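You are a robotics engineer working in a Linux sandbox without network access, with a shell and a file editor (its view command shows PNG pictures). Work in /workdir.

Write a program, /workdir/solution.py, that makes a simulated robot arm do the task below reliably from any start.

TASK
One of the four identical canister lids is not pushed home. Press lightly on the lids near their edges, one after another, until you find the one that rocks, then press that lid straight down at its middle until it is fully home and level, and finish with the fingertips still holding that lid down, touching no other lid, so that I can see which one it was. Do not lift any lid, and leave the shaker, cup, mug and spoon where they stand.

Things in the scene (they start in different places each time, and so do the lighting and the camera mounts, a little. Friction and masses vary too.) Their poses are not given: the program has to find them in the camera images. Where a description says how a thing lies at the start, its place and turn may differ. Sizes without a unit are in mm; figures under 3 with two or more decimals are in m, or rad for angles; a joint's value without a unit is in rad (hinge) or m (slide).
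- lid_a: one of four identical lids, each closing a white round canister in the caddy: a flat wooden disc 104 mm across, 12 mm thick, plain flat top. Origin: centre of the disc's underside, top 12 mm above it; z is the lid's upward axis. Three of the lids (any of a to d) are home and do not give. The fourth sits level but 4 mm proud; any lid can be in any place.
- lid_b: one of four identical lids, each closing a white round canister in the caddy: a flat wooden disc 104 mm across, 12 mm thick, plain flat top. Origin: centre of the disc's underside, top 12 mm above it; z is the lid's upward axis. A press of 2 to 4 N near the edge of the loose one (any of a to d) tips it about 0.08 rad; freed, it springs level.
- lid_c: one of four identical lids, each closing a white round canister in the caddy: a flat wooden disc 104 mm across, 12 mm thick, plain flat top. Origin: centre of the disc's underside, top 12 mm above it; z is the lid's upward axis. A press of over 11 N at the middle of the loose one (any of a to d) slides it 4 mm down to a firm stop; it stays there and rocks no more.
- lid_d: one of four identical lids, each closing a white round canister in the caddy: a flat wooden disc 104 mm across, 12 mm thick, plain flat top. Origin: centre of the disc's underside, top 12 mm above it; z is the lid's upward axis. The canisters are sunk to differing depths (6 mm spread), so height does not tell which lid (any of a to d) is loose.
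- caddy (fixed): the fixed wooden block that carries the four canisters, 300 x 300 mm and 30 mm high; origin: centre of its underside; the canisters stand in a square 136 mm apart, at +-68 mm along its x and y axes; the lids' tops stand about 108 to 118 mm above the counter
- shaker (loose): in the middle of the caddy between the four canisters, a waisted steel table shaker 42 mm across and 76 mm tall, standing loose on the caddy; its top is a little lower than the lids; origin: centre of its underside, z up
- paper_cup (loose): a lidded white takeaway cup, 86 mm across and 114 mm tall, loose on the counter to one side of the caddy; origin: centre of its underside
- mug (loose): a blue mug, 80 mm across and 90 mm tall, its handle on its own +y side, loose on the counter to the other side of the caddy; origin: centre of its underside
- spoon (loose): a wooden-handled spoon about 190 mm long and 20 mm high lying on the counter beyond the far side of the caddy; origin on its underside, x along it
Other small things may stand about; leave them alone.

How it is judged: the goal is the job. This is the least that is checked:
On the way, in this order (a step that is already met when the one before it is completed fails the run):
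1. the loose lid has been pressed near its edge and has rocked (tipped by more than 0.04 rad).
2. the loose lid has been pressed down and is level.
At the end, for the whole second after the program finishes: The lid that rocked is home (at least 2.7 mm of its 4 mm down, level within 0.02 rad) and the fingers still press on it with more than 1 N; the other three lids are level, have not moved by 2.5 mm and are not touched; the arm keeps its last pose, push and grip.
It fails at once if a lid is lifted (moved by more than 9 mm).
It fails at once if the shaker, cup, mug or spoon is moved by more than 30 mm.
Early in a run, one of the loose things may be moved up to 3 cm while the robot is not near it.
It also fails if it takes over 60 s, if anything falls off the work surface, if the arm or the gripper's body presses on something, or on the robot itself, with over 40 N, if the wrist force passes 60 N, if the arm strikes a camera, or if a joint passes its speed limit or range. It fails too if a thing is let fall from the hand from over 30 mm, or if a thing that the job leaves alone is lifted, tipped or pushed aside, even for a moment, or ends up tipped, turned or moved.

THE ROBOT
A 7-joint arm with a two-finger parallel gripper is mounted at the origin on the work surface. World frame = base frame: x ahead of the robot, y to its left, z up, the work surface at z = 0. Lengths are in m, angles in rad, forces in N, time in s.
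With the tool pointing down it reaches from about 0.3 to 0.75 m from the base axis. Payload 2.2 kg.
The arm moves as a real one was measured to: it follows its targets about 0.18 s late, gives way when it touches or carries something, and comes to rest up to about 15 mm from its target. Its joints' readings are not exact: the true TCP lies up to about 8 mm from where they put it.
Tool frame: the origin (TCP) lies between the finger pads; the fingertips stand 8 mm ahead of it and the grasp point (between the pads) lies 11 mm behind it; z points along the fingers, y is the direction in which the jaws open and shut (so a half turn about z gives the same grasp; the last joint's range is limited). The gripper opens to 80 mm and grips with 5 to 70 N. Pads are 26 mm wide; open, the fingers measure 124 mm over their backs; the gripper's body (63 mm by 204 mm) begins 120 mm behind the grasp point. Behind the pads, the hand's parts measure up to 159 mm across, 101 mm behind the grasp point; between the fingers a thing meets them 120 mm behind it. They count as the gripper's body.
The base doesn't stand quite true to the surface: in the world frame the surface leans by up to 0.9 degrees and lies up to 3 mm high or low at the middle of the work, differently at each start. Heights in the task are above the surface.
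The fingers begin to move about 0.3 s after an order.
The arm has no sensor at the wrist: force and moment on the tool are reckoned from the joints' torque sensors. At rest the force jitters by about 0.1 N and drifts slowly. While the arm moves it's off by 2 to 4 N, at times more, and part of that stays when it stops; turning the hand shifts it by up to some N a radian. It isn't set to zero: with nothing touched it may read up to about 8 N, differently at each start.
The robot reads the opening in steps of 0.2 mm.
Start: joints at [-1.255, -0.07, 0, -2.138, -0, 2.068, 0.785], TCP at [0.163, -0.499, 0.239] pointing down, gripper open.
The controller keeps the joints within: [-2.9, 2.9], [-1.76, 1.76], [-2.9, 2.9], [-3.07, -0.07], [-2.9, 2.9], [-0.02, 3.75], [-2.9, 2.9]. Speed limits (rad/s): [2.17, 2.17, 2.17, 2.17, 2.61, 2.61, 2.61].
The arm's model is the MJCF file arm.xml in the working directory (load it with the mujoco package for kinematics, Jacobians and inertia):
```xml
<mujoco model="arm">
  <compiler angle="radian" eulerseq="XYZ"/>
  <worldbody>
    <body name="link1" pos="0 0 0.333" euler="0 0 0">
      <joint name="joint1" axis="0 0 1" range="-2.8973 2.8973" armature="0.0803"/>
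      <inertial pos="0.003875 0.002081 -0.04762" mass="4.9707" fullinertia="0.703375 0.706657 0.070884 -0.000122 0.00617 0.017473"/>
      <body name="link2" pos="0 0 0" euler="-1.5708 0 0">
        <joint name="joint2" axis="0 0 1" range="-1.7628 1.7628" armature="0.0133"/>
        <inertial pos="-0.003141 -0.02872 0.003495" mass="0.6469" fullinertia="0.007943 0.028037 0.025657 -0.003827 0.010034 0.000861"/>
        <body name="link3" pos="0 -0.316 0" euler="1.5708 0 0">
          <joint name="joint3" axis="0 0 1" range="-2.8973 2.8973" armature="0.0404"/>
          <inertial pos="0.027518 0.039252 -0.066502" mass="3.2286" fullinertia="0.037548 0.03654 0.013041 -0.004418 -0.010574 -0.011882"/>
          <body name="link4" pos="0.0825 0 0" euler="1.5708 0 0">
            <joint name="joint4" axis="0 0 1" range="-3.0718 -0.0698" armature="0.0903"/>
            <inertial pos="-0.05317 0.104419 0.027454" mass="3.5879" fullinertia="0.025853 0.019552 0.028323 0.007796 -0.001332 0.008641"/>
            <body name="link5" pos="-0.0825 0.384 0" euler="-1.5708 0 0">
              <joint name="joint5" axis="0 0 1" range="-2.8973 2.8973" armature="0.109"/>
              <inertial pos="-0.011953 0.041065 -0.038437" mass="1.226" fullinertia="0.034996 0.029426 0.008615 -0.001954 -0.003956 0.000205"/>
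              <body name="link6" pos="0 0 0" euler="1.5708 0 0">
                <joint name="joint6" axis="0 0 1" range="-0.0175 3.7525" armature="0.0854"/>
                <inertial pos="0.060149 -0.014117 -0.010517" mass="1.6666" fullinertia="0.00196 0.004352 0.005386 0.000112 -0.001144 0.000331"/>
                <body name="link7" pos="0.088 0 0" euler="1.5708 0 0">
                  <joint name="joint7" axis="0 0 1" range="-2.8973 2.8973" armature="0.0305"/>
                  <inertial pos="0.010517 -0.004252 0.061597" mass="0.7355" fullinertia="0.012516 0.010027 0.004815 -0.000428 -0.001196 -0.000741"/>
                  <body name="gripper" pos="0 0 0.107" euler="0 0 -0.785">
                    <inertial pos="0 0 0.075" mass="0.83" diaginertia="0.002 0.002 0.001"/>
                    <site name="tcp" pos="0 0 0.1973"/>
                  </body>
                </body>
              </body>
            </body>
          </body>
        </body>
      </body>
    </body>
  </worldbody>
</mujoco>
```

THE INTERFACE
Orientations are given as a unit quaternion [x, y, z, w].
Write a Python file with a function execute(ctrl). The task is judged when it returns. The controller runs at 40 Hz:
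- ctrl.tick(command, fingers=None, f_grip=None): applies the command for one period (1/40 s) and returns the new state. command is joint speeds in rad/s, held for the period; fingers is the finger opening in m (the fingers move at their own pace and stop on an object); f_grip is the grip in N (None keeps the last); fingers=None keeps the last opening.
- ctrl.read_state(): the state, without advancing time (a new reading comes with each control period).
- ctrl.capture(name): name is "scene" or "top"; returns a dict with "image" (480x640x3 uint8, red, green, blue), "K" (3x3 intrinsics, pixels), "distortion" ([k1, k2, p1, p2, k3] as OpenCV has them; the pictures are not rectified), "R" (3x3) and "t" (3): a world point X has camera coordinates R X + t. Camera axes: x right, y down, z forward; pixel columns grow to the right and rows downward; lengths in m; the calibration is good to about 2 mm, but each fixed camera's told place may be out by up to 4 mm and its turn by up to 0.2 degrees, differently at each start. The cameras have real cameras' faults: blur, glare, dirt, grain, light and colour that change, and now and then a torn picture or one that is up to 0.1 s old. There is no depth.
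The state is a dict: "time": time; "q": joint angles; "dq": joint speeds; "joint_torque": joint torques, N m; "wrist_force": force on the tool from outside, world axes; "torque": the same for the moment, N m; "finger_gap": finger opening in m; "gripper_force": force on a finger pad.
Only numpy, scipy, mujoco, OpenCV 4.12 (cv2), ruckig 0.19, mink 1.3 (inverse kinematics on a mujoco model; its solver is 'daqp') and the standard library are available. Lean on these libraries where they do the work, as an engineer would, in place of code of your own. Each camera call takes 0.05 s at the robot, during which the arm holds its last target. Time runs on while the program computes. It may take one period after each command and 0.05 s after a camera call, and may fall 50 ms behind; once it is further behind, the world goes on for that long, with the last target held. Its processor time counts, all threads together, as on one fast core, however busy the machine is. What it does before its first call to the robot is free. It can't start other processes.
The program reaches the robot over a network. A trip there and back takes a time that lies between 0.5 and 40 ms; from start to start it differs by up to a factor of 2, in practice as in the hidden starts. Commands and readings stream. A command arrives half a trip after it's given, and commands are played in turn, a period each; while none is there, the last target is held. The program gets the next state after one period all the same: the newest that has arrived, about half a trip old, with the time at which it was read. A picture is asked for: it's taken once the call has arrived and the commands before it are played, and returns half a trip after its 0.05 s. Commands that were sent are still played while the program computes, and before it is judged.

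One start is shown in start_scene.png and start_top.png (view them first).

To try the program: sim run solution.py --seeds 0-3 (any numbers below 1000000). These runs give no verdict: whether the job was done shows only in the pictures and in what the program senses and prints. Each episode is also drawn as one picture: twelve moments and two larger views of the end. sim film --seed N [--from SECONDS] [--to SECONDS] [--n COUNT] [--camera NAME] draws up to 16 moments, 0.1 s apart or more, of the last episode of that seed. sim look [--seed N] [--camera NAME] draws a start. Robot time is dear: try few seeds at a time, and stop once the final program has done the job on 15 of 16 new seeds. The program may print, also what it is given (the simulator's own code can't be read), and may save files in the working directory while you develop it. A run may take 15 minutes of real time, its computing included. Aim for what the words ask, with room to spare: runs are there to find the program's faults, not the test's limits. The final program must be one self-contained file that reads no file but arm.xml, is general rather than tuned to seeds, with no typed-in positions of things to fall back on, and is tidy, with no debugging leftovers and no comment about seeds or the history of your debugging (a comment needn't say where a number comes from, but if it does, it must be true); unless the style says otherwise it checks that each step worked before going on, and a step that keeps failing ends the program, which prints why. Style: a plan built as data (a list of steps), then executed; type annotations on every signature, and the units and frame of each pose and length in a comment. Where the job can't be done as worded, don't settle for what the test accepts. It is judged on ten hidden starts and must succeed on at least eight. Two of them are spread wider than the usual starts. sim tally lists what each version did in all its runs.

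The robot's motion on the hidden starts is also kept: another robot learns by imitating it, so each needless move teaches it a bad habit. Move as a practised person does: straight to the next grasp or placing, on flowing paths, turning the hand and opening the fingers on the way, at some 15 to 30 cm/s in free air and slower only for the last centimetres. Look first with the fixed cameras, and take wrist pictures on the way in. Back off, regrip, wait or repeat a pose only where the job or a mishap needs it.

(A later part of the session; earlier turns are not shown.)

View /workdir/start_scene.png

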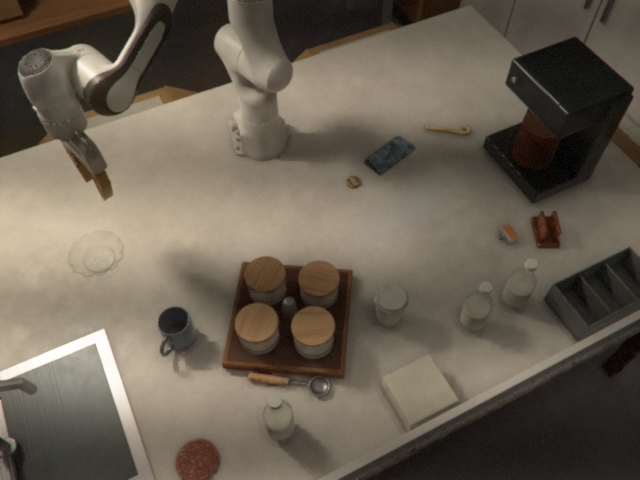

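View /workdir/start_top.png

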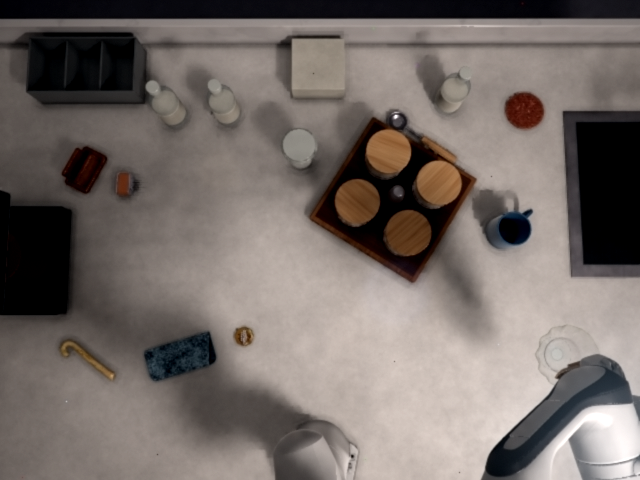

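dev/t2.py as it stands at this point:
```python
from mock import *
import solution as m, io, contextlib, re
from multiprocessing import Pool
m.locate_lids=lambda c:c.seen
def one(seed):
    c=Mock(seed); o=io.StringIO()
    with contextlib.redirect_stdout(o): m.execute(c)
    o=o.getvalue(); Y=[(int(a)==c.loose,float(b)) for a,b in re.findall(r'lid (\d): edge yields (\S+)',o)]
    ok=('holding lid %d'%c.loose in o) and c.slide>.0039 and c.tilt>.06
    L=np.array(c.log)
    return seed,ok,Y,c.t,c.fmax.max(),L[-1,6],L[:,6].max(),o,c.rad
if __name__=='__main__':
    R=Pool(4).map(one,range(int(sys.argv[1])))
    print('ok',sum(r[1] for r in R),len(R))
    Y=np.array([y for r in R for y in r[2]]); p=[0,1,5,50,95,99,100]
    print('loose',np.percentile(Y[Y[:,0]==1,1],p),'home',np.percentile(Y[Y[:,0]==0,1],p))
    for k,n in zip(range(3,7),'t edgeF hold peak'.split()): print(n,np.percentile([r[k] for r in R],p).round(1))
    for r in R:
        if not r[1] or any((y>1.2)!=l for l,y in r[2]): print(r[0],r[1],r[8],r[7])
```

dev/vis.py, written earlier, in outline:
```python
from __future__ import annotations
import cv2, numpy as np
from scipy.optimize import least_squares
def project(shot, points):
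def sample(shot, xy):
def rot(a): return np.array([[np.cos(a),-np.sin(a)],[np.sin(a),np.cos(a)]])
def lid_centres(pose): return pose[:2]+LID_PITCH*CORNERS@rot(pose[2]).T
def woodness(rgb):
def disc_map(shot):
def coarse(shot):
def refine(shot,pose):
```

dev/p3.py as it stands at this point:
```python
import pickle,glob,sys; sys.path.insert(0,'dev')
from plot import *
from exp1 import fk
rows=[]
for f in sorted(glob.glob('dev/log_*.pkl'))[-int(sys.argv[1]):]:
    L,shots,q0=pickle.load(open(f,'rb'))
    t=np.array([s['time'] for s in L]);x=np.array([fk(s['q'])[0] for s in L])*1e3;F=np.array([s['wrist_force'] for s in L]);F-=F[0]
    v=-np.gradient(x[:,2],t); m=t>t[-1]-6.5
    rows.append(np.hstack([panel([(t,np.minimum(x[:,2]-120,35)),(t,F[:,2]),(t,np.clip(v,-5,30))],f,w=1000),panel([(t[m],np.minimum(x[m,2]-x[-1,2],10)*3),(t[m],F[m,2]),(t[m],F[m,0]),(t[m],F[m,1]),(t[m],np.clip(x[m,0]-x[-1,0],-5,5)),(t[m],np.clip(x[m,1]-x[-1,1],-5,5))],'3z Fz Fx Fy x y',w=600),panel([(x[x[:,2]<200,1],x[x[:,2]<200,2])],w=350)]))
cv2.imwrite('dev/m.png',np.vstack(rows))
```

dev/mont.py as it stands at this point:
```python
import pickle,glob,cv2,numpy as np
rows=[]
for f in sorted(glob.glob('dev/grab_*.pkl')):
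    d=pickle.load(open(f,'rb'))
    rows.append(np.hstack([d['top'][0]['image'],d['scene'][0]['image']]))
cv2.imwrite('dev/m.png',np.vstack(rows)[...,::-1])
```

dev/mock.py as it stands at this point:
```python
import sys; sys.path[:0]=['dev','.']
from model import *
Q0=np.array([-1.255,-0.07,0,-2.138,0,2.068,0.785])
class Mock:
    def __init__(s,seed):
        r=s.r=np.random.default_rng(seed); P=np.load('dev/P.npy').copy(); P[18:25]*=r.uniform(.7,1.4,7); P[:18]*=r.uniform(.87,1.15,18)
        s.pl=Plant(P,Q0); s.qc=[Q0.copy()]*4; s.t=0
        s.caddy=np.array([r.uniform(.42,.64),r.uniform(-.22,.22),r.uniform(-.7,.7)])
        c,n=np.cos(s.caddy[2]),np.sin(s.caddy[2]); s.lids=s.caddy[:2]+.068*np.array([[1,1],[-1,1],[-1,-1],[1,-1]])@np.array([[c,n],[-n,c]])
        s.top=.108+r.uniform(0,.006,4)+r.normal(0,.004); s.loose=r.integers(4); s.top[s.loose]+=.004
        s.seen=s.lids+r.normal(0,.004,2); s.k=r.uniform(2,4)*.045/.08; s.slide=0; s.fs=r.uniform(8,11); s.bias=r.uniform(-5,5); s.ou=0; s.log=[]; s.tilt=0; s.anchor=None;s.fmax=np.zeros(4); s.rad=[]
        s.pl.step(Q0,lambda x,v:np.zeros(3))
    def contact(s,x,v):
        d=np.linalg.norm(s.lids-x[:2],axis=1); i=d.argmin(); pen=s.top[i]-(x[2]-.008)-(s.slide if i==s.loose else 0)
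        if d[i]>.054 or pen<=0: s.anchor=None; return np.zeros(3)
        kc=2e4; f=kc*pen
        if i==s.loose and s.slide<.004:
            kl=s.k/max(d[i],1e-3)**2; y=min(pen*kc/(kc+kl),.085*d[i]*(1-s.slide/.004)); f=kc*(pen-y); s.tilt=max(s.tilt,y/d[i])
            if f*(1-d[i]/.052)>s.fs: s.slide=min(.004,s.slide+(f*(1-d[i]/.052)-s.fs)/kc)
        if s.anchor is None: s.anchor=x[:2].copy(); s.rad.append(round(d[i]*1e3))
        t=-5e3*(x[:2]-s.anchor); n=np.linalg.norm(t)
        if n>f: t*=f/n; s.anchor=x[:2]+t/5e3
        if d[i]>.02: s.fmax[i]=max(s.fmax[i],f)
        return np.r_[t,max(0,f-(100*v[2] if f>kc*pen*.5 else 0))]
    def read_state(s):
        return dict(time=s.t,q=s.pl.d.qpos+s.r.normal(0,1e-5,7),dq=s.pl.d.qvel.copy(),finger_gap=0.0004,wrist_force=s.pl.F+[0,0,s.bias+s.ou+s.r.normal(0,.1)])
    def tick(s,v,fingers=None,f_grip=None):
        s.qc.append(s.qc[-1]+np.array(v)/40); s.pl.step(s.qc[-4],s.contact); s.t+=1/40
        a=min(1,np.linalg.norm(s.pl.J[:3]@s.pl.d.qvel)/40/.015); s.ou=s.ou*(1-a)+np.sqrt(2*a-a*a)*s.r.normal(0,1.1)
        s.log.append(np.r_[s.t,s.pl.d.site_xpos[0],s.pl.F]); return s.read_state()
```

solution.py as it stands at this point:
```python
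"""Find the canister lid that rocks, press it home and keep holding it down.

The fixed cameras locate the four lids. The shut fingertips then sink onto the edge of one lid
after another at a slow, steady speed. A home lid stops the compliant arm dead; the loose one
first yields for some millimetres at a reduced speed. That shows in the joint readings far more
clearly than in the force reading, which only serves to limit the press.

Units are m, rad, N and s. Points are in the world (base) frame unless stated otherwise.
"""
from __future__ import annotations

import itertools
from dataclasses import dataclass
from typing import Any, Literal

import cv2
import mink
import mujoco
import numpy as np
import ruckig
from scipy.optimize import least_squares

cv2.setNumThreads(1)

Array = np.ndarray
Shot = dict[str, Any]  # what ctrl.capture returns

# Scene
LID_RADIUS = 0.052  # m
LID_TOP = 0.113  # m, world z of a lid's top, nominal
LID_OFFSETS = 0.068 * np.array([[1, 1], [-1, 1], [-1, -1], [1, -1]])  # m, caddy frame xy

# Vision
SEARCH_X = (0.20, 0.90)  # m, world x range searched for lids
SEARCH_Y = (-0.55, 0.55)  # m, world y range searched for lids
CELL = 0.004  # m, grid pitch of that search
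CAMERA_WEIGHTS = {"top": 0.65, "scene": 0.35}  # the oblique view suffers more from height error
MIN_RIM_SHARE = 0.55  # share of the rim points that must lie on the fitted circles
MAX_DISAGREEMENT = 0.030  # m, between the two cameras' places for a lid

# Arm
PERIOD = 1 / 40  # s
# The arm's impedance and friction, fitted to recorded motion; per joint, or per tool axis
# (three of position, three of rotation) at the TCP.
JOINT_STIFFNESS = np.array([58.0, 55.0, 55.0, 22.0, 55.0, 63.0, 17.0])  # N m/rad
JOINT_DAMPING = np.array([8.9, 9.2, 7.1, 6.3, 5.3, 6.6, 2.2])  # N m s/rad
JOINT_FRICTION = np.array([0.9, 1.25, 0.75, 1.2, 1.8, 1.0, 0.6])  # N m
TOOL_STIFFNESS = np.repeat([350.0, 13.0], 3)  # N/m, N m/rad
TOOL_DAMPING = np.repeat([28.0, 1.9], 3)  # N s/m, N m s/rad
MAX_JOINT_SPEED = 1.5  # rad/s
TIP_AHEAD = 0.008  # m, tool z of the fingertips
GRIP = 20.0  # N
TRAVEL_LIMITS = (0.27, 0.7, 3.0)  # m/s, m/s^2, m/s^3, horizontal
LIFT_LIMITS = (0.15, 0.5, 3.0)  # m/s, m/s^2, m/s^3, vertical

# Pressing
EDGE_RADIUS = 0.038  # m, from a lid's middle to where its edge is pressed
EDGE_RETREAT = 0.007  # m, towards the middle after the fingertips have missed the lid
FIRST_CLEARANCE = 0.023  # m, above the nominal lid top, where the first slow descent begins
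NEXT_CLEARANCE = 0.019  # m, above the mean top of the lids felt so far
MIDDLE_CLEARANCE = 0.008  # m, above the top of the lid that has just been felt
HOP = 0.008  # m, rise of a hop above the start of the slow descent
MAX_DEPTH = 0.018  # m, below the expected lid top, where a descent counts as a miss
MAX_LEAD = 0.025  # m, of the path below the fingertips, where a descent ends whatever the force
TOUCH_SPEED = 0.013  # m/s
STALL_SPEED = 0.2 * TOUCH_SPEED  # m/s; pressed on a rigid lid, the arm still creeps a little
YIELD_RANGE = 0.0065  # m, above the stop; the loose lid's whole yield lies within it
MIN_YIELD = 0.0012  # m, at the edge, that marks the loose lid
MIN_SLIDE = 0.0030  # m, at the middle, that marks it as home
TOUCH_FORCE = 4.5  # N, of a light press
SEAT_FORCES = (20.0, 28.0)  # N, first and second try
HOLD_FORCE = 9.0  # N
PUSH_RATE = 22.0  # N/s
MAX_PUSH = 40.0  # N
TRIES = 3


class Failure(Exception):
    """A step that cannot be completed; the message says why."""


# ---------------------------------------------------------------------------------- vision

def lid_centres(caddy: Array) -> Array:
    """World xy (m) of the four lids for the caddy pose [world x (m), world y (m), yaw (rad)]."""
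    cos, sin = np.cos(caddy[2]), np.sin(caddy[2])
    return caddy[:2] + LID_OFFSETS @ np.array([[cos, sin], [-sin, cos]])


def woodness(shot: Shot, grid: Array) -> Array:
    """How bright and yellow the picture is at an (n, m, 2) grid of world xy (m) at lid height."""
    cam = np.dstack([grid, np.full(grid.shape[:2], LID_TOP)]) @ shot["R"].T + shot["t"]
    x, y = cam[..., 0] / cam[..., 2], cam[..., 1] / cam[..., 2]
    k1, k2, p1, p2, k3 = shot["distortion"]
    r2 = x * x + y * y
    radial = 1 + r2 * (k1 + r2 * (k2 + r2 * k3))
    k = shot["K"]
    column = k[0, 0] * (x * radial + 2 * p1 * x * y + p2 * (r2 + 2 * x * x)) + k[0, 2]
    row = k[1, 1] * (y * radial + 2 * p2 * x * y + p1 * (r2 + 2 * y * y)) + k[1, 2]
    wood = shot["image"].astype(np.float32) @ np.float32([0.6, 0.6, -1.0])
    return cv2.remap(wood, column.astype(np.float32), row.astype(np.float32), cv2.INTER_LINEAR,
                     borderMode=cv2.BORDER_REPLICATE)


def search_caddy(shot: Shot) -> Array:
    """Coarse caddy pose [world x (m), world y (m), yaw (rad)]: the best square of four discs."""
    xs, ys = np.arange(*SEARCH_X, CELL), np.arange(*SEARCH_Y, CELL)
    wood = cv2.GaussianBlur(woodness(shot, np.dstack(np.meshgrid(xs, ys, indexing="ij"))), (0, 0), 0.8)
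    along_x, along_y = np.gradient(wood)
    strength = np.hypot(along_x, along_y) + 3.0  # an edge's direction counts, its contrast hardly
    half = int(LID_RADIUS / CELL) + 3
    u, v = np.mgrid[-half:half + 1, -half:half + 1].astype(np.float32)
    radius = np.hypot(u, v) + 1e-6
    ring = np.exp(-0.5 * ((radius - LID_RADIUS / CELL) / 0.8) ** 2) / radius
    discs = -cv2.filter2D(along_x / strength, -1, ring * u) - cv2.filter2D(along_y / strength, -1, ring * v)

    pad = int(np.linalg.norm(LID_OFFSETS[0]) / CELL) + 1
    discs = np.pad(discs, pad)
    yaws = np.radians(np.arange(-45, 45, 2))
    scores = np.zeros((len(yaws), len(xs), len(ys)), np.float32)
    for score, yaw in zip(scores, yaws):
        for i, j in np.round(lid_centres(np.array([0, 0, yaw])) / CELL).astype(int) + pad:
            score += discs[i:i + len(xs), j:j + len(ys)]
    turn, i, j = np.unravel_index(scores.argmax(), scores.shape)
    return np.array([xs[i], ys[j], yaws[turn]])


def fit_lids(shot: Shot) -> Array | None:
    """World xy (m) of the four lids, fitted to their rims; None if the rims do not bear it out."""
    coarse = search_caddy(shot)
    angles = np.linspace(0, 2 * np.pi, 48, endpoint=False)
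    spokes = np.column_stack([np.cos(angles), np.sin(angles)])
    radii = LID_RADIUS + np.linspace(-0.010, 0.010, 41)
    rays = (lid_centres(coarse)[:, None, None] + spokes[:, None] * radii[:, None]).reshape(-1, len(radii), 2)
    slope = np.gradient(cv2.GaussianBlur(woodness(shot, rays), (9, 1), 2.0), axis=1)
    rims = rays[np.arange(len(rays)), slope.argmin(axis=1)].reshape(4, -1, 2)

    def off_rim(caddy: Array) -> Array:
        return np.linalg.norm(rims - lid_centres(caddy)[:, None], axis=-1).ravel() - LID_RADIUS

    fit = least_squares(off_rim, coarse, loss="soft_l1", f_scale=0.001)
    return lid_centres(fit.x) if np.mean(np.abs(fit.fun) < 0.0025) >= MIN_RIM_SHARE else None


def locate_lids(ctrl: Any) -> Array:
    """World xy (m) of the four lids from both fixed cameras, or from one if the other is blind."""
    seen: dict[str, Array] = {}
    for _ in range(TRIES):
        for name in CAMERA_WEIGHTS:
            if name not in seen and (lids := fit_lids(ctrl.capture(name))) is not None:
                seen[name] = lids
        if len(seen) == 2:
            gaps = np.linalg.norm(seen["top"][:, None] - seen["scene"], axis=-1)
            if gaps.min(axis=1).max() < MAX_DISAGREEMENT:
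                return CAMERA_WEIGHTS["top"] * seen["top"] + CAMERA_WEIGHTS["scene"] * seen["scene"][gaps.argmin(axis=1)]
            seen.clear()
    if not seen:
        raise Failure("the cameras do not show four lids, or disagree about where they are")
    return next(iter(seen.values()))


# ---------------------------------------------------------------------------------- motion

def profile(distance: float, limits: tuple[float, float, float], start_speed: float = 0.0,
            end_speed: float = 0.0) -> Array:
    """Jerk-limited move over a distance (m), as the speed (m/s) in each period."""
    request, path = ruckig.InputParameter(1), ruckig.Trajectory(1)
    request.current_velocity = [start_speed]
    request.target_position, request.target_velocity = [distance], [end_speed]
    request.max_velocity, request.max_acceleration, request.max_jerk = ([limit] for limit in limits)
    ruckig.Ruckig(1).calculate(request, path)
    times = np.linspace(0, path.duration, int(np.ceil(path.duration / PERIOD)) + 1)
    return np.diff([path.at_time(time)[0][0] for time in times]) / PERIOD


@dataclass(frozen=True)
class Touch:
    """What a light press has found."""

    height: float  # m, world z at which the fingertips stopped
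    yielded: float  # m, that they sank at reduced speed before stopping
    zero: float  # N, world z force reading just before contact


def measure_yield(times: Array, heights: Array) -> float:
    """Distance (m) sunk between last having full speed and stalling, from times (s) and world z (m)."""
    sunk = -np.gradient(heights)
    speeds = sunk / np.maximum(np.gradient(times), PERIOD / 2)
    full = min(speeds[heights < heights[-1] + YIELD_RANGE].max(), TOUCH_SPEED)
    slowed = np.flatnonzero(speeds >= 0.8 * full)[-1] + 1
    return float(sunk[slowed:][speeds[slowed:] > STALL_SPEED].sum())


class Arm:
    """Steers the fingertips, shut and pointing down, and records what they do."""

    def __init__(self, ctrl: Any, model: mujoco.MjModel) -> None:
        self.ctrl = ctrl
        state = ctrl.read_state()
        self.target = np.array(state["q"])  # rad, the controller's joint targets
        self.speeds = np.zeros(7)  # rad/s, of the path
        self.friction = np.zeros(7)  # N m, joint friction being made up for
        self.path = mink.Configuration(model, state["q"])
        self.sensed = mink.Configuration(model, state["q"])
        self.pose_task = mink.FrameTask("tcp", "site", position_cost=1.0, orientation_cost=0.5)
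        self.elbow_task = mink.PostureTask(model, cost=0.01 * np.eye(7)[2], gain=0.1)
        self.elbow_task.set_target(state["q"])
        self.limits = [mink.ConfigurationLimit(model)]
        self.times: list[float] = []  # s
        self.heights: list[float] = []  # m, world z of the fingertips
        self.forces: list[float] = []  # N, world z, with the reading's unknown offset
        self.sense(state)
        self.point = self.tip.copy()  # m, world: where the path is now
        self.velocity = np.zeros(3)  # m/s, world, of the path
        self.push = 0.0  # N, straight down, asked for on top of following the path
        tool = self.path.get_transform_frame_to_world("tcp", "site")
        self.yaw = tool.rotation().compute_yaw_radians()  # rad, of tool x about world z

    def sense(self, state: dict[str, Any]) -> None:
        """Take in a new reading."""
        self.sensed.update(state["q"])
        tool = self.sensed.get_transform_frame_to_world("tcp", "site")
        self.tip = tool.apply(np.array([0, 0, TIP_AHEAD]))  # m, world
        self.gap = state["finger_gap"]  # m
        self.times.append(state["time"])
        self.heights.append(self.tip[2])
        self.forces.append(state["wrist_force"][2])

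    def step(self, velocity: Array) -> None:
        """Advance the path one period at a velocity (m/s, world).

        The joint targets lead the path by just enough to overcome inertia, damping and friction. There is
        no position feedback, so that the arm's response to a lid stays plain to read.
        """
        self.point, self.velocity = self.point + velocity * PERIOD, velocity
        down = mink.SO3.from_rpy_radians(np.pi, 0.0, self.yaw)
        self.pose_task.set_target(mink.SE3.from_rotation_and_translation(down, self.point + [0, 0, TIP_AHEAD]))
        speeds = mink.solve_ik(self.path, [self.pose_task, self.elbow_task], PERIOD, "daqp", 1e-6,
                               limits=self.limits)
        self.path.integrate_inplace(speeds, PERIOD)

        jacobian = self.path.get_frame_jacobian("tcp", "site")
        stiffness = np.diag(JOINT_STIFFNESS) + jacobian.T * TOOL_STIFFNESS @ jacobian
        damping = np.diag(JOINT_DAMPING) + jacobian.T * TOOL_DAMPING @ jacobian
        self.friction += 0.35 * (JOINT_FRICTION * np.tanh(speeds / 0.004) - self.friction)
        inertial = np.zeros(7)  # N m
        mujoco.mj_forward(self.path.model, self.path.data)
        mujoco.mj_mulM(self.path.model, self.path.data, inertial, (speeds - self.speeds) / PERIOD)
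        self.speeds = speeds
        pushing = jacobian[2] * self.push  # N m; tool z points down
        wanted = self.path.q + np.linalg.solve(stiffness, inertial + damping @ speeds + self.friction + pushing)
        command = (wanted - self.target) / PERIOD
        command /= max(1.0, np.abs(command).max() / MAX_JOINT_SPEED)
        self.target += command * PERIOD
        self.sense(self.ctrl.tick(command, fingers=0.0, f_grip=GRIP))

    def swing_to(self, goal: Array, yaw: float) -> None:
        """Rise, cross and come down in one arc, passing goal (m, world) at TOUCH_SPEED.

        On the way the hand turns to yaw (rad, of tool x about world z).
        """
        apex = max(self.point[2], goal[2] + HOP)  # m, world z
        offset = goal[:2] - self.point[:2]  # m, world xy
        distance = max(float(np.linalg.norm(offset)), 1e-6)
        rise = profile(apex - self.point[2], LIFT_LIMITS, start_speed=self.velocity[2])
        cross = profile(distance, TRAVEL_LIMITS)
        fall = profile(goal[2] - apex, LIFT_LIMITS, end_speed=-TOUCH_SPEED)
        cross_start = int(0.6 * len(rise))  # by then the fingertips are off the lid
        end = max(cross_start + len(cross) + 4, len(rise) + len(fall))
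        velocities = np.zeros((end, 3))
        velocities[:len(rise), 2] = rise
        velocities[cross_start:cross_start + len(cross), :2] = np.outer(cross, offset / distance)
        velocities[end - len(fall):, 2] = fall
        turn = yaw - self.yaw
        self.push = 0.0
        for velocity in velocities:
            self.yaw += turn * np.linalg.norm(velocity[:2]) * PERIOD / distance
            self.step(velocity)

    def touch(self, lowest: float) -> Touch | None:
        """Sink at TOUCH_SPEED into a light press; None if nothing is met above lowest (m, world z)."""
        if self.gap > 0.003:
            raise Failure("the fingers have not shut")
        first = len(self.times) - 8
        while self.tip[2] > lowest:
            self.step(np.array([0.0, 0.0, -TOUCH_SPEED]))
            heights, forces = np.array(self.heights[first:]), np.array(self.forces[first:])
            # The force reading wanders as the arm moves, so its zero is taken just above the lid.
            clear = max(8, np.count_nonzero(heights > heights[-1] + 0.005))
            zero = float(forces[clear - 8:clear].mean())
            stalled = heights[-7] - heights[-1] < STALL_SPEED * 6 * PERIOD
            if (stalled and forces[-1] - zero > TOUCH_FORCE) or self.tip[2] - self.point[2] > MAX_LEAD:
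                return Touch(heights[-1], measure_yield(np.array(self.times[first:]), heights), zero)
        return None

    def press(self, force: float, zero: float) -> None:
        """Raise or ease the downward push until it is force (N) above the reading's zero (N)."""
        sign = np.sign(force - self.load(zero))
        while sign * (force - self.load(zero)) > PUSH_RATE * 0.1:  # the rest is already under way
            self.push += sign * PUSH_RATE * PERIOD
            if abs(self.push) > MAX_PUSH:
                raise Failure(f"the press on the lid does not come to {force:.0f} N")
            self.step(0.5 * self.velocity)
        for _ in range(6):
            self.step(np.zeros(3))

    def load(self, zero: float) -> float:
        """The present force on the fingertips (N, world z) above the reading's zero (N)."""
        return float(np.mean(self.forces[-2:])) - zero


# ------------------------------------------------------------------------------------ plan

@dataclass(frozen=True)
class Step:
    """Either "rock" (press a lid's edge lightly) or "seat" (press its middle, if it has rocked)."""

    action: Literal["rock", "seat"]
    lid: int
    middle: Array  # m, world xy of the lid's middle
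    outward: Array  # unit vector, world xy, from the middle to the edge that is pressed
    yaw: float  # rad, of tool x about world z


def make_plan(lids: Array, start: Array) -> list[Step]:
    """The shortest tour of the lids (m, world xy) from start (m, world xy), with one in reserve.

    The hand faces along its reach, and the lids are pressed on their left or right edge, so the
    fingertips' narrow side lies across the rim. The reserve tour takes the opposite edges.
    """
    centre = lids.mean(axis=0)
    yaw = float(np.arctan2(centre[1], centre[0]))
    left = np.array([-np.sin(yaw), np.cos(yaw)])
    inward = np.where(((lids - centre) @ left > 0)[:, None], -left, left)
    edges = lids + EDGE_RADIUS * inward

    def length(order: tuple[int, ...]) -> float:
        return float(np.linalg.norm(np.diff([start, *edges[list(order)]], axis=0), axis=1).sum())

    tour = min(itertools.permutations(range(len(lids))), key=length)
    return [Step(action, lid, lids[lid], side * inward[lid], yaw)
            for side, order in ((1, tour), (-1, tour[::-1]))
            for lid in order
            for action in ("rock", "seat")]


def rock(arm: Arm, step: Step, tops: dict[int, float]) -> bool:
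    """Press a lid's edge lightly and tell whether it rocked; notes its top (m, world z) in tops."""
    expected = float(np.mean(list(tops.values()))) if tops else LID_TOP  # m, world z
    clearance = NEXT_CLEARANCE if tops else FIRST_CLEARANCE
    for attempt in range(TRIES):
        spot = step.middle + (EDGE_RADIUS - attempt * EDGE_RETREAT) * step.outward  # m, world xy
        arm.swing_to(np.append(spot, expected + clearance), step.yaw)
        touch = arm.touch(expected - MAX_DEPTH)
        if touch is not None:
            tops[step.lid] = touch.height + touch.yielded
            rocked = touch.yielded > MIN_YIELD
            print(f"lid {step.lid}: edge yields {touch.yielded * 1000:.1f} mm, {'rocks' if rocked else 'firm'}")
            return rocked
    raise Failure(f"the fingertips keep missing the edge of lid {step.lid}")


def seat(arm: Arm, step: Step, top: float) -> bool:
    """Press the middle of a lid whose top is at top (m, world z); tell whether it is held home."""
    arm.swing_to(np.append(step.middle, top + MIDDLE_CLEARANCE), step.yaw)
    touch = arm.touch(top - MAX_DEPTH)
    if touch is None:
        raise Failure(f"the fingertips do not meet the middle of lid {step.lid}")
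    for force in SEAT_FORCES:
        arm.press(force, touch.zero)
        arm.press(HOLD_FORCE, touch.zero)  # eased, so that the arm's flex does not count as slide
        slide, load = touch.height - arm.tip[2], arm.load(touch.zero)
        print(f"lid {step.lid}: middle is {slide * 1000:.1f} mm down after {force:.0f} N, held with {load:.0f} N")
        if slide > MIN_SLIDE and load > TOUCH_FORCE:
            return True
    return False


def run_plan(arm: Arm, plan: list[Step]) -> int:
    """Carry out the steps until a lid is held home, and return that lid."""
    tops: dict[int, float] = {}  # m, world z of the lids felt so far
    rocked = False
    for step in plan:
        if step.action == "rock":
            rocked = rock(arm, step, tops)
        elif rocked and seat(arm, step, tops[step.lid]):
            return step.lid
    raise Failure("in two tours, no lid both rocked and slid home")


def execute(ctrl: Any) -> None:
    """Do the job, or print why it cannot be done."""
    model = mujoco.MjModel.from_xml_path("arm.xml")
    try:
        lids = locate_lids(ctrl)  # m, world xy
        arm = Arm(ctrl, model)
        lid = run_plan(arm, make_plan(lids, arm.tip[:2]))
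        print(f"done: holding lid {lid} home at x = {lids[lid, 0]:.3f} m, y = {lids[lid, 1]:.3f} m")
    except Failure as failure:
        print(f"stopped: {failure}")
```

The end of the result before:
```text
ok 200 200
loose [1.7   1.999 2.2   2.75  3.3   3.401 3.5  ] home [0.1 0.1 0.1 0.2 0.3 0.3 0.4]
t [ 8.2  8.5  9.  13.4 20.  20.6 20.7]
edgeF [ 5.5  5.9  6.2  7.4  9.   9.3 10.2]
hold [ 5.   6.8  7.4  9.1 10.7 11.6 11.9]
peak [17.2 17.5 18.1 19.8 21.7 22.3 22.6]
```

```bash
cd /workdir; cat solution.py dev/wrap.py > dev/exp3.py; sim run dev/exp3.py --seeds 6-8; python3 dev/p3.py 3
cat solution.py - > dev/exp4.py <<'E'

def execute(ctrl):
    model = mujoco.MjModel.from_xml_path("arm.xml")
    lids=locate_lids(ctrl); arm=Arm(ctrl,model)
    plan=make_plan(lids+[0,0.009],arm.tip[:2]); lid=run_plan(arm,plan); top=arm.tip[2]; print('middle',round(top*1e3,1))
    for d in ([0,.033],[0,-.033],[.028,0],[-.028,0]):
        arm.swing_to(np.r_[lids[lid]+d,top+0.016],arm.yaw); t=arm.touch(top-0.015); print(d,round(t.height*1e3,1),round(t.yielded*1e3,1))
E
sim run dev/exp4.py --seeds 4-5
```

View /workdir/dev/m.png

```text
seed 6: ran (21.57 s)
  peaks (forces smoothed over 0.04 s; joint_speed as a share of its limit): {'wrist_N': 17.28, 'joint_speed': 0.34}
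  printed:
    lid 2: edge yields 0.3 mm, firm
    lid 1: edge yields 0.2 mm, firm
    lid 3: edge yields 0.2 mm, firm
    lid 0: edge yields 3.0 mm, rocks
    lid 0: middle is 4.3 mm down after 20 N, held with 10 N
    done: holding lid 0 home at x = 0.621 m, y = 0.092 m
    dev/log_1799217693780.pkl
seed 7: ran (21.85 s)
  peaks (forces smoothed over 0.04 s; joint_speed as a share of its limit): {'wrist_N': 19.75, 'joint_speed': 0.37}
  printed:
    lid 2: edge yields 0.3 mm, firm
    lid 1: edge yields 0.4 mm, firm
    lid 0: edge yields 0.4 mm, firm
    lid 3: edge yields 3.6 mm, rocks
    lid 3: middle is 4.4 mm down after 20 N, held with 9 N
    done: holding lid 3 home at x = 0.578 m, y = 0.117 m
    dev/log_1799217704725.pkl
seed 8: ran (22.15 s, 0.05 s of it while the program computed)
  peaks (forces smoothed over 0.04 s; joint_speed as a share of its limit): {'wrist_N': 20.64, 'joint_speed': 0.3}
  printed:
    lid 1: edge yields 0.2 mm, firm
    lid 2: edge yields 0.3 mm, firm
    lid 0: edge yields 0.2 mm, firm
    lid 3: edge yields 3.8 mm, rocks
    lid 3: middle is 4.4 mm down after 20 N, held with 9 N
    done: holding lid 3 home at x = 0.699 m, y = -0.194 m
    dev/log_1799217708200.pkl
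seed 6 drawn, picture: /workdir/pics/film_13_6.png
seed 7 drawn, picture: /workdir/pics/film_13_7.png
seed 8 drawn, picture: /workdir/pics/film_13_8.png
3 run
seed 4: ran (28.97 s)
  peaks (forces smoothed over 0.04 s; joint_speed as a share of its limit): {'wrist_N': 20.02, 'joint_speed': 0.35}
  printed:
    lid 2: edge yields 0.3 mm, firm
    lid 1: edge yields 0.3 mm, firm
    lid 3: edge yields 4.2 mm, rocks
    lid 3: middle is 3.5 mm down after 20 N, held with 9 N
    middle 119.8
    [0, 0.033] 120.1 0.3
    [0, -0.033] 120.4 0.2
    [0.028, 0] 120.2 0.2
    [-0.028, 0] 120.4 0.3
seed 5: ran (22.15 s)
  peaks (forces smoothed over 0.04 s; joint_speed as a share of its limit): {'wrist_N': 19.59, 'joint_speed': 0.31}
  printed:
    lid 2: edge yields 3.9 mm, rocks
    lid 2: middle is 4.0 mm down after 20 N, held with 10 N
    middle 115.7
    [0, 0.033] 116.2 0.4
    [0, -0.033] 115.4 0.3
    [0.028, 0] 116.0 0.3
    [-0.028, 0] 115.6 0.2
seed 4 drawn, picture: /workdir/pics/film_15_4.png
seed 5 drawn, picture: /workdir/pics/film_15_5.png
2 run
```

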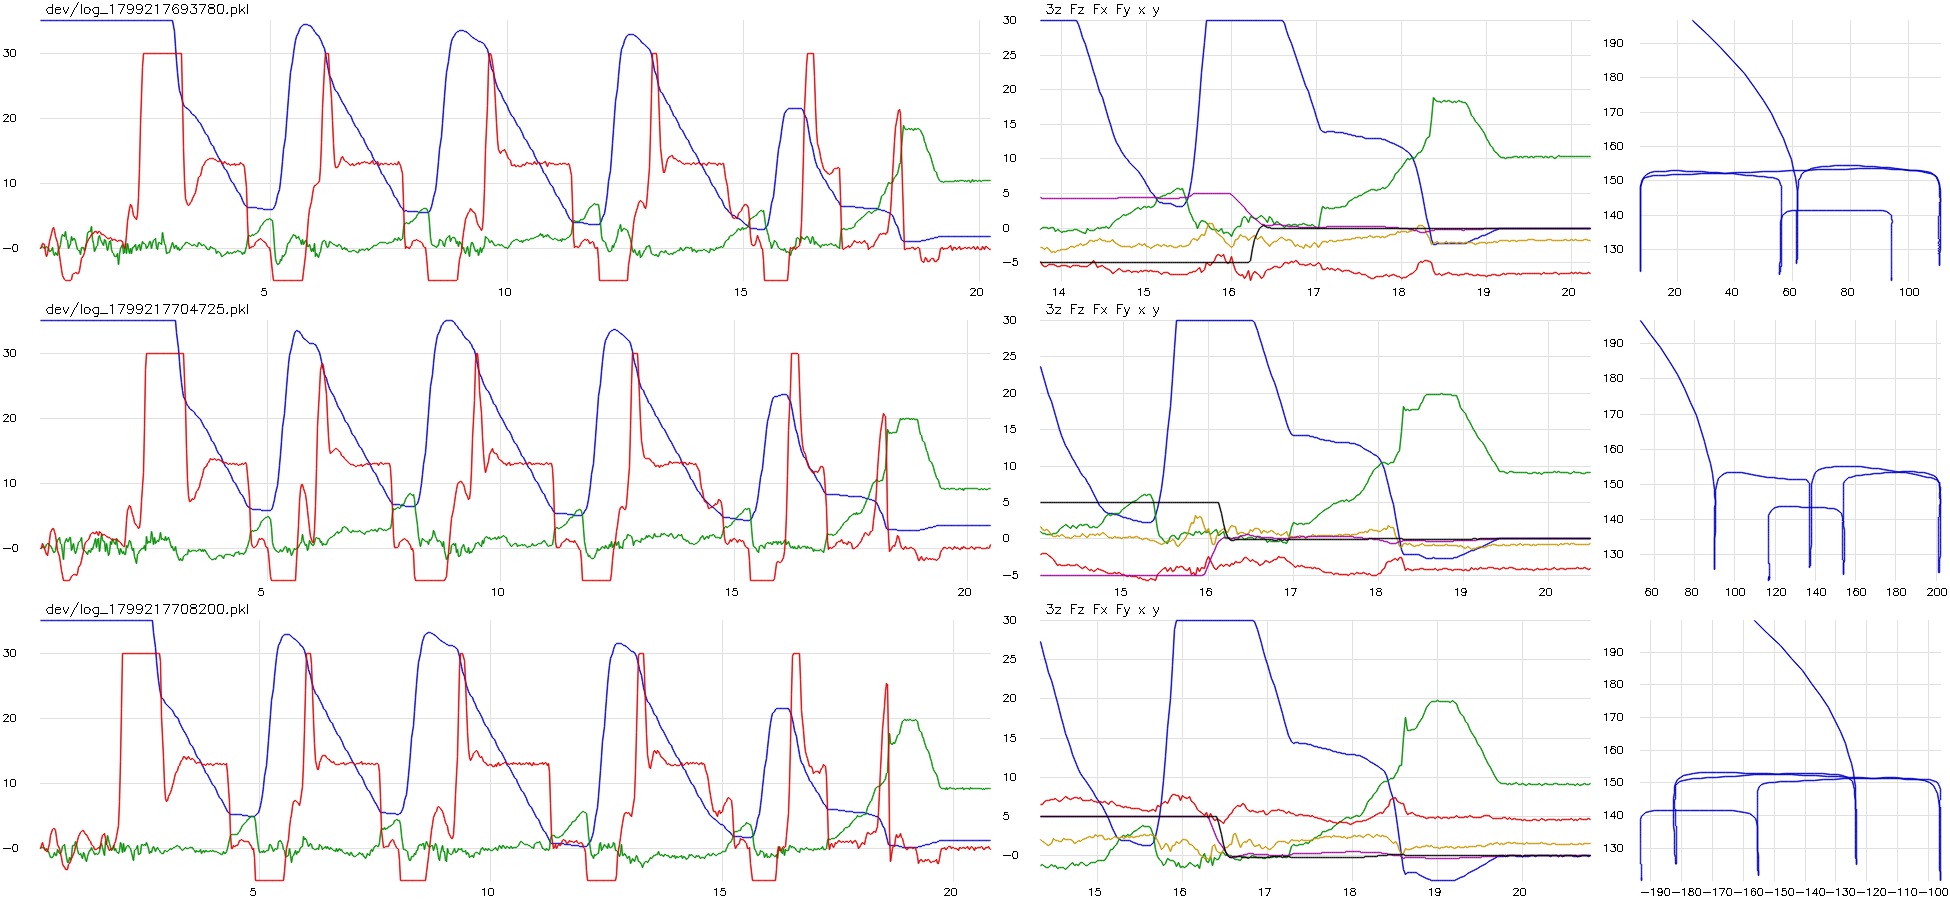

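```bash
cd /workdir; sed -i 's/s.caddy=np.array(\[r.uniform(.42,.64),r.uniform(-.22,.22),r.uniform(-.7,.7)\])/rr,aa=r.choice([r.uniform(.38,.44),r.uniform(.63,.69)]),r.uniform(-.7,.7); s.caddy=np.array([rr*np.cos(aa),rr*np.sin(aa),r.uniform(-.8,.8)])/; s/r.normal(0,.004,2)/r.normal(0,.006,2)/' dev/mock.py; OMP_NUM_THREADS=1 python3 dev/t2.py 200
cat > dev/v2.py <<'E'
import sys,pickle,glob,time; sys.path[:0]=['.','dev']
import numpy as np,cv2, solution as m
from vis import project
ls=m.least_squares; last=[]
def spy(*a,**k): f=ls(*a,**k); last.append(np.mean(np.abs(f.fun)<0.0025)); return f
m.least_squares=spy
S=[]
for f in sorted(glob.glob('dev/log_*.pkl')): S.append(pickle.load(open(f,'rb'))[1][:2])
for f in sorted(glob.glob('dev/grab_*.pkl')): d=pickle.load(open(f,'rb')); S.append([(n,d[n][0]) for n in d])
rng=np.random.default_rng(0)
for pair in S:
    o=[];C=[]
    for n,s in pair:
        t=time.process_time(); l=m.fit_lids(s); t=time.process_time()-t; C.append(l.mean(0)); o.append('%s %.2f (%.2fs)'%(n,last[-1],t))
        uv=project(s,np.c_[l,[.113]*4]).astype(int)
        for name,fn in dict(gone=lambda im:cv2.circle(im,tuple(uv.mean(0).astype(int)),75,(120,120,120),-1),hid1=lambda im:cv2.circle(im,tuple(uv[0]),28,(200,200,200),-1),
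            dark=lambda im:np.clip(cv2.GaussianBlur(im,(0,0),1.5)*.35+rng.normal(0,4,im.shape),0,255).astype(np.uint8),hot=lambda im:np.clip(im*1.7,0,255).astype(np.uint8)).items():
            r=m.fit_lids(dict(s,image=fn(s['image'].copy()))); o.append('%s %.2f %s'%(name,last[-1],'-' if r is None else '%.0f'%(1e3*np.linalg.norm(r.mean(0)-C[-1]))))
    print(' | '.join(o),np.round((C[0]-C[1])*1e3))
E
python3 dev/v2.py
```

```text
ok 198 200
loose [0.2   0.912 1.91  2.7   3.5   3.7   3.9  ] home [0.1 0.1 0.1 0.2 0.3 0.4 0.4]
t [ 8.   8.2  8.7 13.9 20.5 32.5 51.8]
edgeF [ 5.2  5.7  5.9  7.4  9.5 10.6 14. ]
hold [ 5.4  6.3  7.2  9.1 10.9 11.6 11.8]
peak [16.9 17.5 18.  20.3 22.4 23.5 30.3]
40 True [44, 32, 46, 32, 45, 30, 44, 7] lid 2: edge yields 0.1 mm, firm
lid 1: edge yields 0.9 mm, firm
lid 3: edge yields 0.1 mm, firm
lid 0: edge yields 0.1 mm, firm
lid 0: edge yields 0.2 mm, firm
lid 3: edge yields 0.1 mm, firm
lid 1: edge yields 3.1 mm, rocks
lid 1: middle is 4.1 mm down after 20 N, held with 9 N
done: holding lid 1 home at x = 0.602 m, y = 0.204 m

65 False [50, 18, 18, 50, 20, 50, 20, 51, 20] lid 2: edge yields 0.2 mm, firm
lid 3: edge yields 0.1 mm, firm
lid 0: edge yields 0.6 mm, firm
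lid 1: edge yields 0.1 mm, firm
lid 1: edge yields 0.3 mm, firm
lid 0: edge yields 2.9 mm, rocks
lid 0: middle is 2.5 mm down after 20 N, held with 9 N
lid 0: middle is 2.5 mm down after 28 N, held with 9 N
lid 3: edge yields 0.3 mm, firm
lid 2: edge yields 0.2 mm, firm
stopped: in two tours, no lid both rocked and slid home

113 False [35, 19, 48, 48, 35, 50, 36, 36, 49] lid 2: edge yields 2.6 mm, rocks
lid 2: middle is 2.5 mm down after 20 N, held with 9 N
lid 2: middle is 2.5 mm down after 28 N, held with 9 N
lid 3: edge yields 0.3 mm, firm
lid 0: edge yields 0.3 mm, firm
lid 1: edge yields 0.2 mm, firm
lid 1: edge yields 0.3 mm, firm
lid 0: edge yields 0.2 mm, firm
lid 3: edge yields 0.1 mm, firm
lid 2: edge yields 0.2 mm, firm
stopped: in two tours, no lid both rocked and slid home

top 0.97 (0.16s) | gone 0.27 - | hid1 0.79 1 | dark 0.49 - | hot 0.95 0 | scene 0.88 (0.09s) | gone 0.27 - | hid1 0.66 0 | dark 0.34 - | hot 0.90 0 [0. 2.]
top 0.97 (0.09s) | gone 0.32 - | hid1 0.76 1 | dark 0.59 1 | hot 0.97 0 | scene 0.90 (0.08s) | gone 0.24 - | hid1 0.72 1 | dark 0.31 - | hot 0.88 0 [ 3. -3.]
top 0.89 (0.07s) | gone 0.30 - | hid1 0.56 1 | dark 0.60 0 | hot 0.89 0 | scene 0.74 (0.08s) | gone 0.34 - | hid1 0.58 2 | dark 0.35 - | hot 0.72 0 [ 3. -3.]
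top 0.97 (0.06s) | gone 0.29 - | hid1 0.76 0 | dark 0.48 - | hot 0.22 - | scene 0.80 (0.07s) | gone 0.32 - | hid1 0.64 1 | dark 0.42 - | hot 0.82 0 [-2.  0.]
top 0.90 (0.05s) | gone 0.27 - | hid1 0.65 1 | dark 0.59 1 | hot 0.90 0 | scene 0.94 (0.09s) | gone 0.32 - | hid1 0.70 0 | dark 0.36 - | hot 0.94 0 [-4. -1.]
top 0.95 (0.07s) | gone 0.23 - | hid1 0.66 1 | dark 0.58 1 | hot 0.84 0 | scene 0.90 (0.07s) | gone 0.28 - | hid1 0.70 0 | dark 0.32 - | hot 0.88 0 [ 1. -4.]
Traceback (most recent call last):
  File "/workdir/dev/v2.py", line 14, in <module>
    t=time.process_time(); l=m.fit_lids(s); t=time.process_time()-t; C.append(l.mean(0)); o.append('%s %.2f (%.2fs)'%(n,last[-1],t))
                                                                              ^^^^^^
AttributeError: 'NoneType' object has no attribute 'mean'
```

```bash
cd /workdir; cat > dev/v3.py <<'E'
import sys,pickle,glob; sys.path[:0]=['.','dev']
import numpy as np,cv2, solution as m
ls=m.least_squares; last=[]
def spy(*a,**k): f=ls(*a,**k); last.append(np.mean(np.abs(f.fun)<0.0025)); return f
m.least_squares=spy
sh=pickle.load(open(sorted(glob.glob('dev/log_*.pkl'))[-1],'rb'))[1]
for n,s in sh: print(n,m.search_caddy(s),m.fit_lids(s) is None,last[-1])
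a=np.hstack([s['image'] for n,s in sh[:2]]); w=np.clip(a@[.6,.6,-1]*2,0,255).astype(np.uint8)
cv2.imwrite('dev/m.png',np.vstack([a,np.dstack([w]*3)])[...,::-1])
E
python3 dev/v3.py
```

View /workdir/dev/m.png

```text
top [ 0.28       -0.49        0.08726646] True 0.23958333333333334
scene [ 0.62       -0.142       0.19198622] False 0.90625
top [ 0.28       -0.49        0.08726646] True 0.20833333333333334
top [ 0.58       -0.442       0.61086524] True 0.2604166666666667
scene [ 0.62       -0.142       0.19198622] False 0.6302083333333334
```

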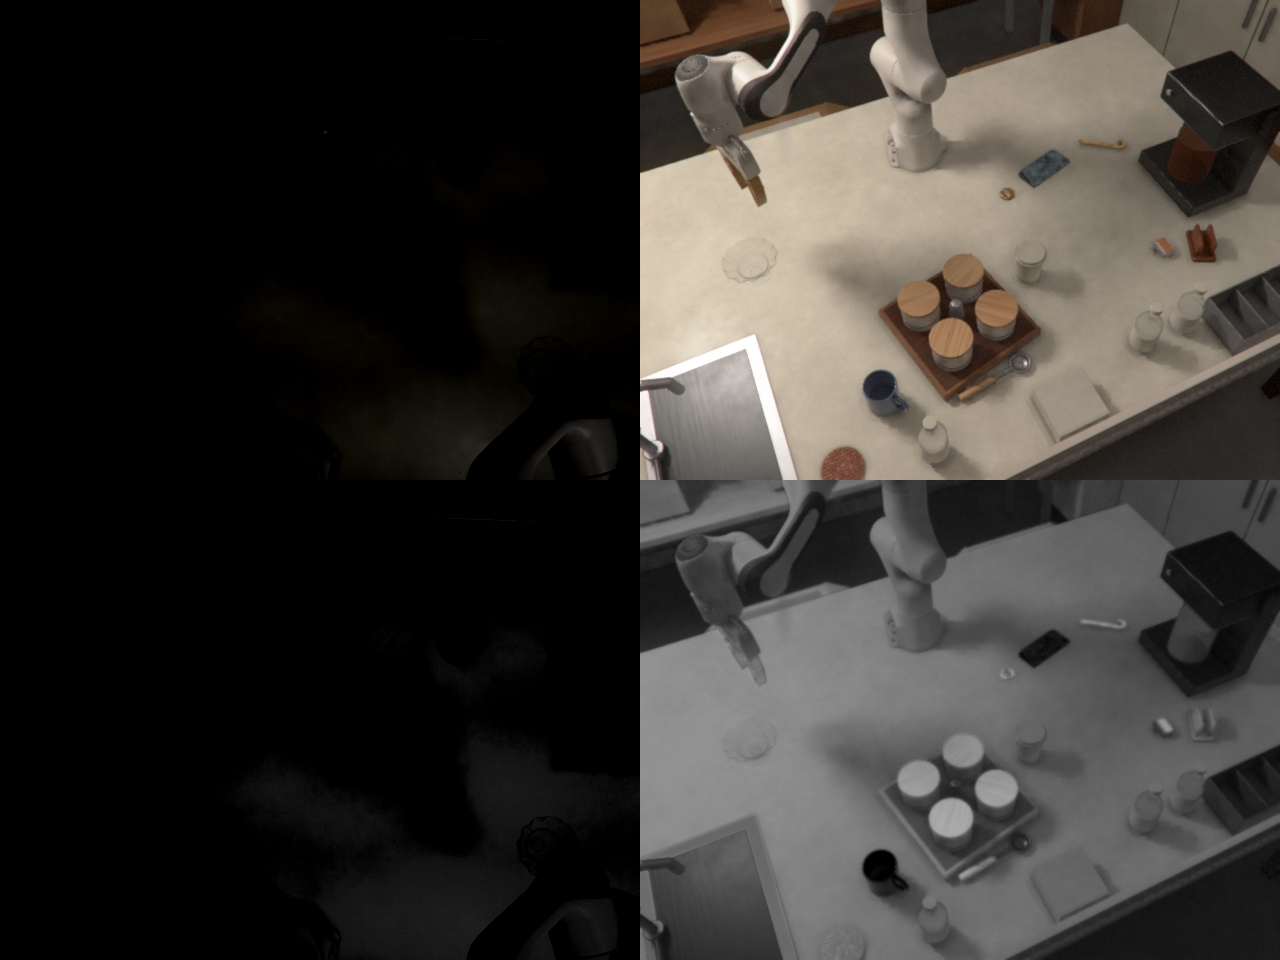

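```bash
cd /workdir; python3 - <<'E'
s=open('solution.py').read()
def rep(a,b):
    global s
    assert a in s,a
    s=s.replace(a,b)
a=s.index("    angles = np.linspace(0, 2");b=s.index("    def off_rim")
s=s[:a]+'''    sectors, per_sector = 32, 5  # neighbouring rays are averaged against grain
    angles = np.linspace(0, 2 * np.pi, sectors * per_sector, endpoint=False)
    spokes = np.column_stack([np.cos(angles), np.sin(angles)])
    radii = LID_RADIUS + np.linspace(-0.010, 0.010, 41)  # m
    rays = (lid_centres(coarse)[:, None, None] + spokes[:, None] * radii[:, None]).reshape(-1, len(radii), 2)
    wood = woodness(shot, rays).reshape(-1, per_sector, len(radii)).mean(axis=1)
    steepest = np.gradient(cv2.GaussianBlur(wood, (15, 1), 3.0), axis=1).argmin(axis=1)
    rims = rays[per_sector // 2::per_sector][np.arange(len(wood)), steepest].reshape(4, sectors, 2)  # m, world xy

'''+s[b:]
rep("    height: float  # m, world z at which the fingertips stopped\n    yielded: float  # m, that they sank at reduced speed before stopping",
    "    top: float  # m, world z at which the fingertips met the lid\n    yielded: float  # m, that they then sank at reduced speed before stopping")
rep("                return Touch(heights[-1], measure_yield(np.array(self.times[first:]), heights), zero)",
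    "                yielded = measure_yield(np.array(self.times[first:]), heights)\n                return Touch(heights[-1] + yielded, yielded, zero)")
rep("touch.height + touch.yielded","touch.top"); rep("touch.height - arm","touch.top - arm")
rep("MIN_SLIDE = 0.0030  # m, at the middle, that marks it as home","MIN_SLIDE = 0.0032  # m, at the middle, that marks it as home")
rep("  # eased, so that the arm's flex does not count as slide","  # eased, so that little of the arm's flex counts as slide")
rep('''                return CAMERA_WEIGHTS["top"] * seen["top"] + CAMERA_WEIGHTS["scene"] * seen["scene"][gaps.argmin(axis=1)]
''','''                matched = seen["scene"][gaps.argmin(axis=1)]
                return CAMERA_WEIGHTS["top"] * seen["top"] + CAMERA_WEIGHTS["scene"] * matched
''')
open('solution.py','w').write(s)
v=open('dev/v2.py').read().replace("t=time.process_time()-t; C","t=time.process_time()-t\n        if l is None: o.append('NONE %.2f'%last[-1]); C.append(np.zeros(2)); continue\n        C")
open('dev/v2.py','w').write(v)
E
python3 dev/v2.py;  OMP_NUM_THREADS=1 python3 dev/t2.py 200
```

```text
top 0.98 (0.22s) | gone 0.21 - | hid1 0.75 1 | dark 0.66 1 | hot 0.97 0 | scene 0.89 (0.05s) | gone 0.28 - | hid1 0.63 0 | dark 0.41 - | hot 0.89 0 [-0.  3.]
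top 0.98 (0.05s) | gone 0.34 - | hid1 0.75 1 | dark 0.85 0 | hot 0.98 0 | scene 0.90 (0.05s) | gone 0.26 - | hid1 0.69 1 | dark 0.47 - | hot 0.88 0 [ 3. -3.]
top 0.93 (0.05s) | gone 0.32 - | hid1 0.62 1 | dark 0.76 0 | hot 0.91 0 | scene 0.80 (0.05s) | gone 0.35 - | hid1 0.61 2 | dark 0.36 - | hot 0.75 0 [ 3. -3.]
top 0.99 (0.05s) | gone 0.36 - | hid1 0.74 0 | dark 0.66 0 | hot 0.25 - | scene 0.81 (0.05s) | gone 0.27 - | hid1 0.61 1 | dark 0.48 - | hot 0.78 1 [-2.  0.]
top 0.94 (0.05s) | gone 0.27 - | hid1 0.66 1 | dark 0.73 1 | hot 0.94 0 | scene 0.95 (0.05s) | gone 0.31 - | hid1 0.68 0 | dark 0.50 - | hot 0.97 0 [-4. -1.]
top 0.96 (0.05s) | gone 0.24 - | hid1 0.67 1 | dark 0.75 1 | hot 0.80 0 | scene 0.93 (0.06s) | gone 0.25 - | hid1 0.71 0 | dark 0.30 - | hot 0.95 0 [ 1. -4.]
NONE 0.25 | scene 0.93 (0.07s) | gone 0.27 - | hid1 0.67 1 | dark 0.55 0 | hot 0.98 0 [-619.  141.]
top 0.98 (0.08s) | gone 0.22 - | hid1 0.73 1 | dark 0.80 0 | hot 0.98 0 | scene 0.91 (0.06s) | gone 0.23 - | hid1 0.69 1 | dark 0.41 - | hot 0.89 0 [-8.  7.]
top 0.98 (0.07s) | gone 0.34 - | hid1 0.75 1 | dark 0.78 0 | hot 0.98 0 | scene 0.90 (0.08s) | gone 0.32 - | hid1 0.68 1 | dark 0.44 - | hot 0.90 0 [ 3. -3.]
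top 0.95 (0.09s) | gone 0.28 - | hid1 0.72 1 | dark 0.62 0 | hot 0.22 - | scene 0.96 (0.11s) | gone 0.30 - | hid1 0.72 0 | dark 0.37 - | hot 0.88 0 [12. -3.]
top 0.99 (0.12s) | gone 0.36 - | hid1 0.74 0 | dark 0.66 1 | hot 0.25 - | scene 0.81 (0.12s) | gone 0.27 - | hid1 0.61 1 | dark 0.56 1 | hot 0.78 1 [-2.  0.]
ok 200 200
loose [0.6   1.501 2.    2.7   3.5   3.7   3.9  ] home [0.1 0.1 0.1 0.2 0.3 0.4 0.4]
t [ 8.   8.2  8.7 13.8 20.2 22.2 37.9]
edgeF [ 5.2  5.7  5.9  7.4  9.5 10.6 12.1]
hold [ 5.5  6.5  7.4  9.1 11.  11.6 11.8]
peak [16.9 17.5 18.  20.3 22.3 23.3 23.7]
40 True [44, 32, 46, 32, 45, 30, 44, 7] lid 2: edge yields 0.1 mm, firm
lid 1: edge yields 0.9 mm, firm
lid 3: edge yields 0.1 mm, firm
lid 0: edge yields 0.1 mm, firm
lid 0: edge yields 0.2 mm, firm
lid 3: edge yields 0.1 mm, firm
lid 1: edge yields 3.1 mm, rocks
lid 1: middle is 4.4 mm down after 20 N, held with 9 N
done: holding lid 1 home at x = 0.602 m, y = 0.204 m

65 True [50, 18, 18, 50, 20, 50, 20] lid 2: edge yields 0.2 mm, firm
lid 3: edge yields 0.1 mm, firm
lid 0: edge yields 0.6 mm, firm
lid 1: edge yields 0.1 mm, firm
lid 1: edge yields 0.3 mm, firm
lid 0: edge yields 2.9 mm, rocks
lid 0: middle is 4.0 mm down after 20 N, held with 9 N
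done: holding lid 0 home at x = 0.399 m, y = -0.067 m
```

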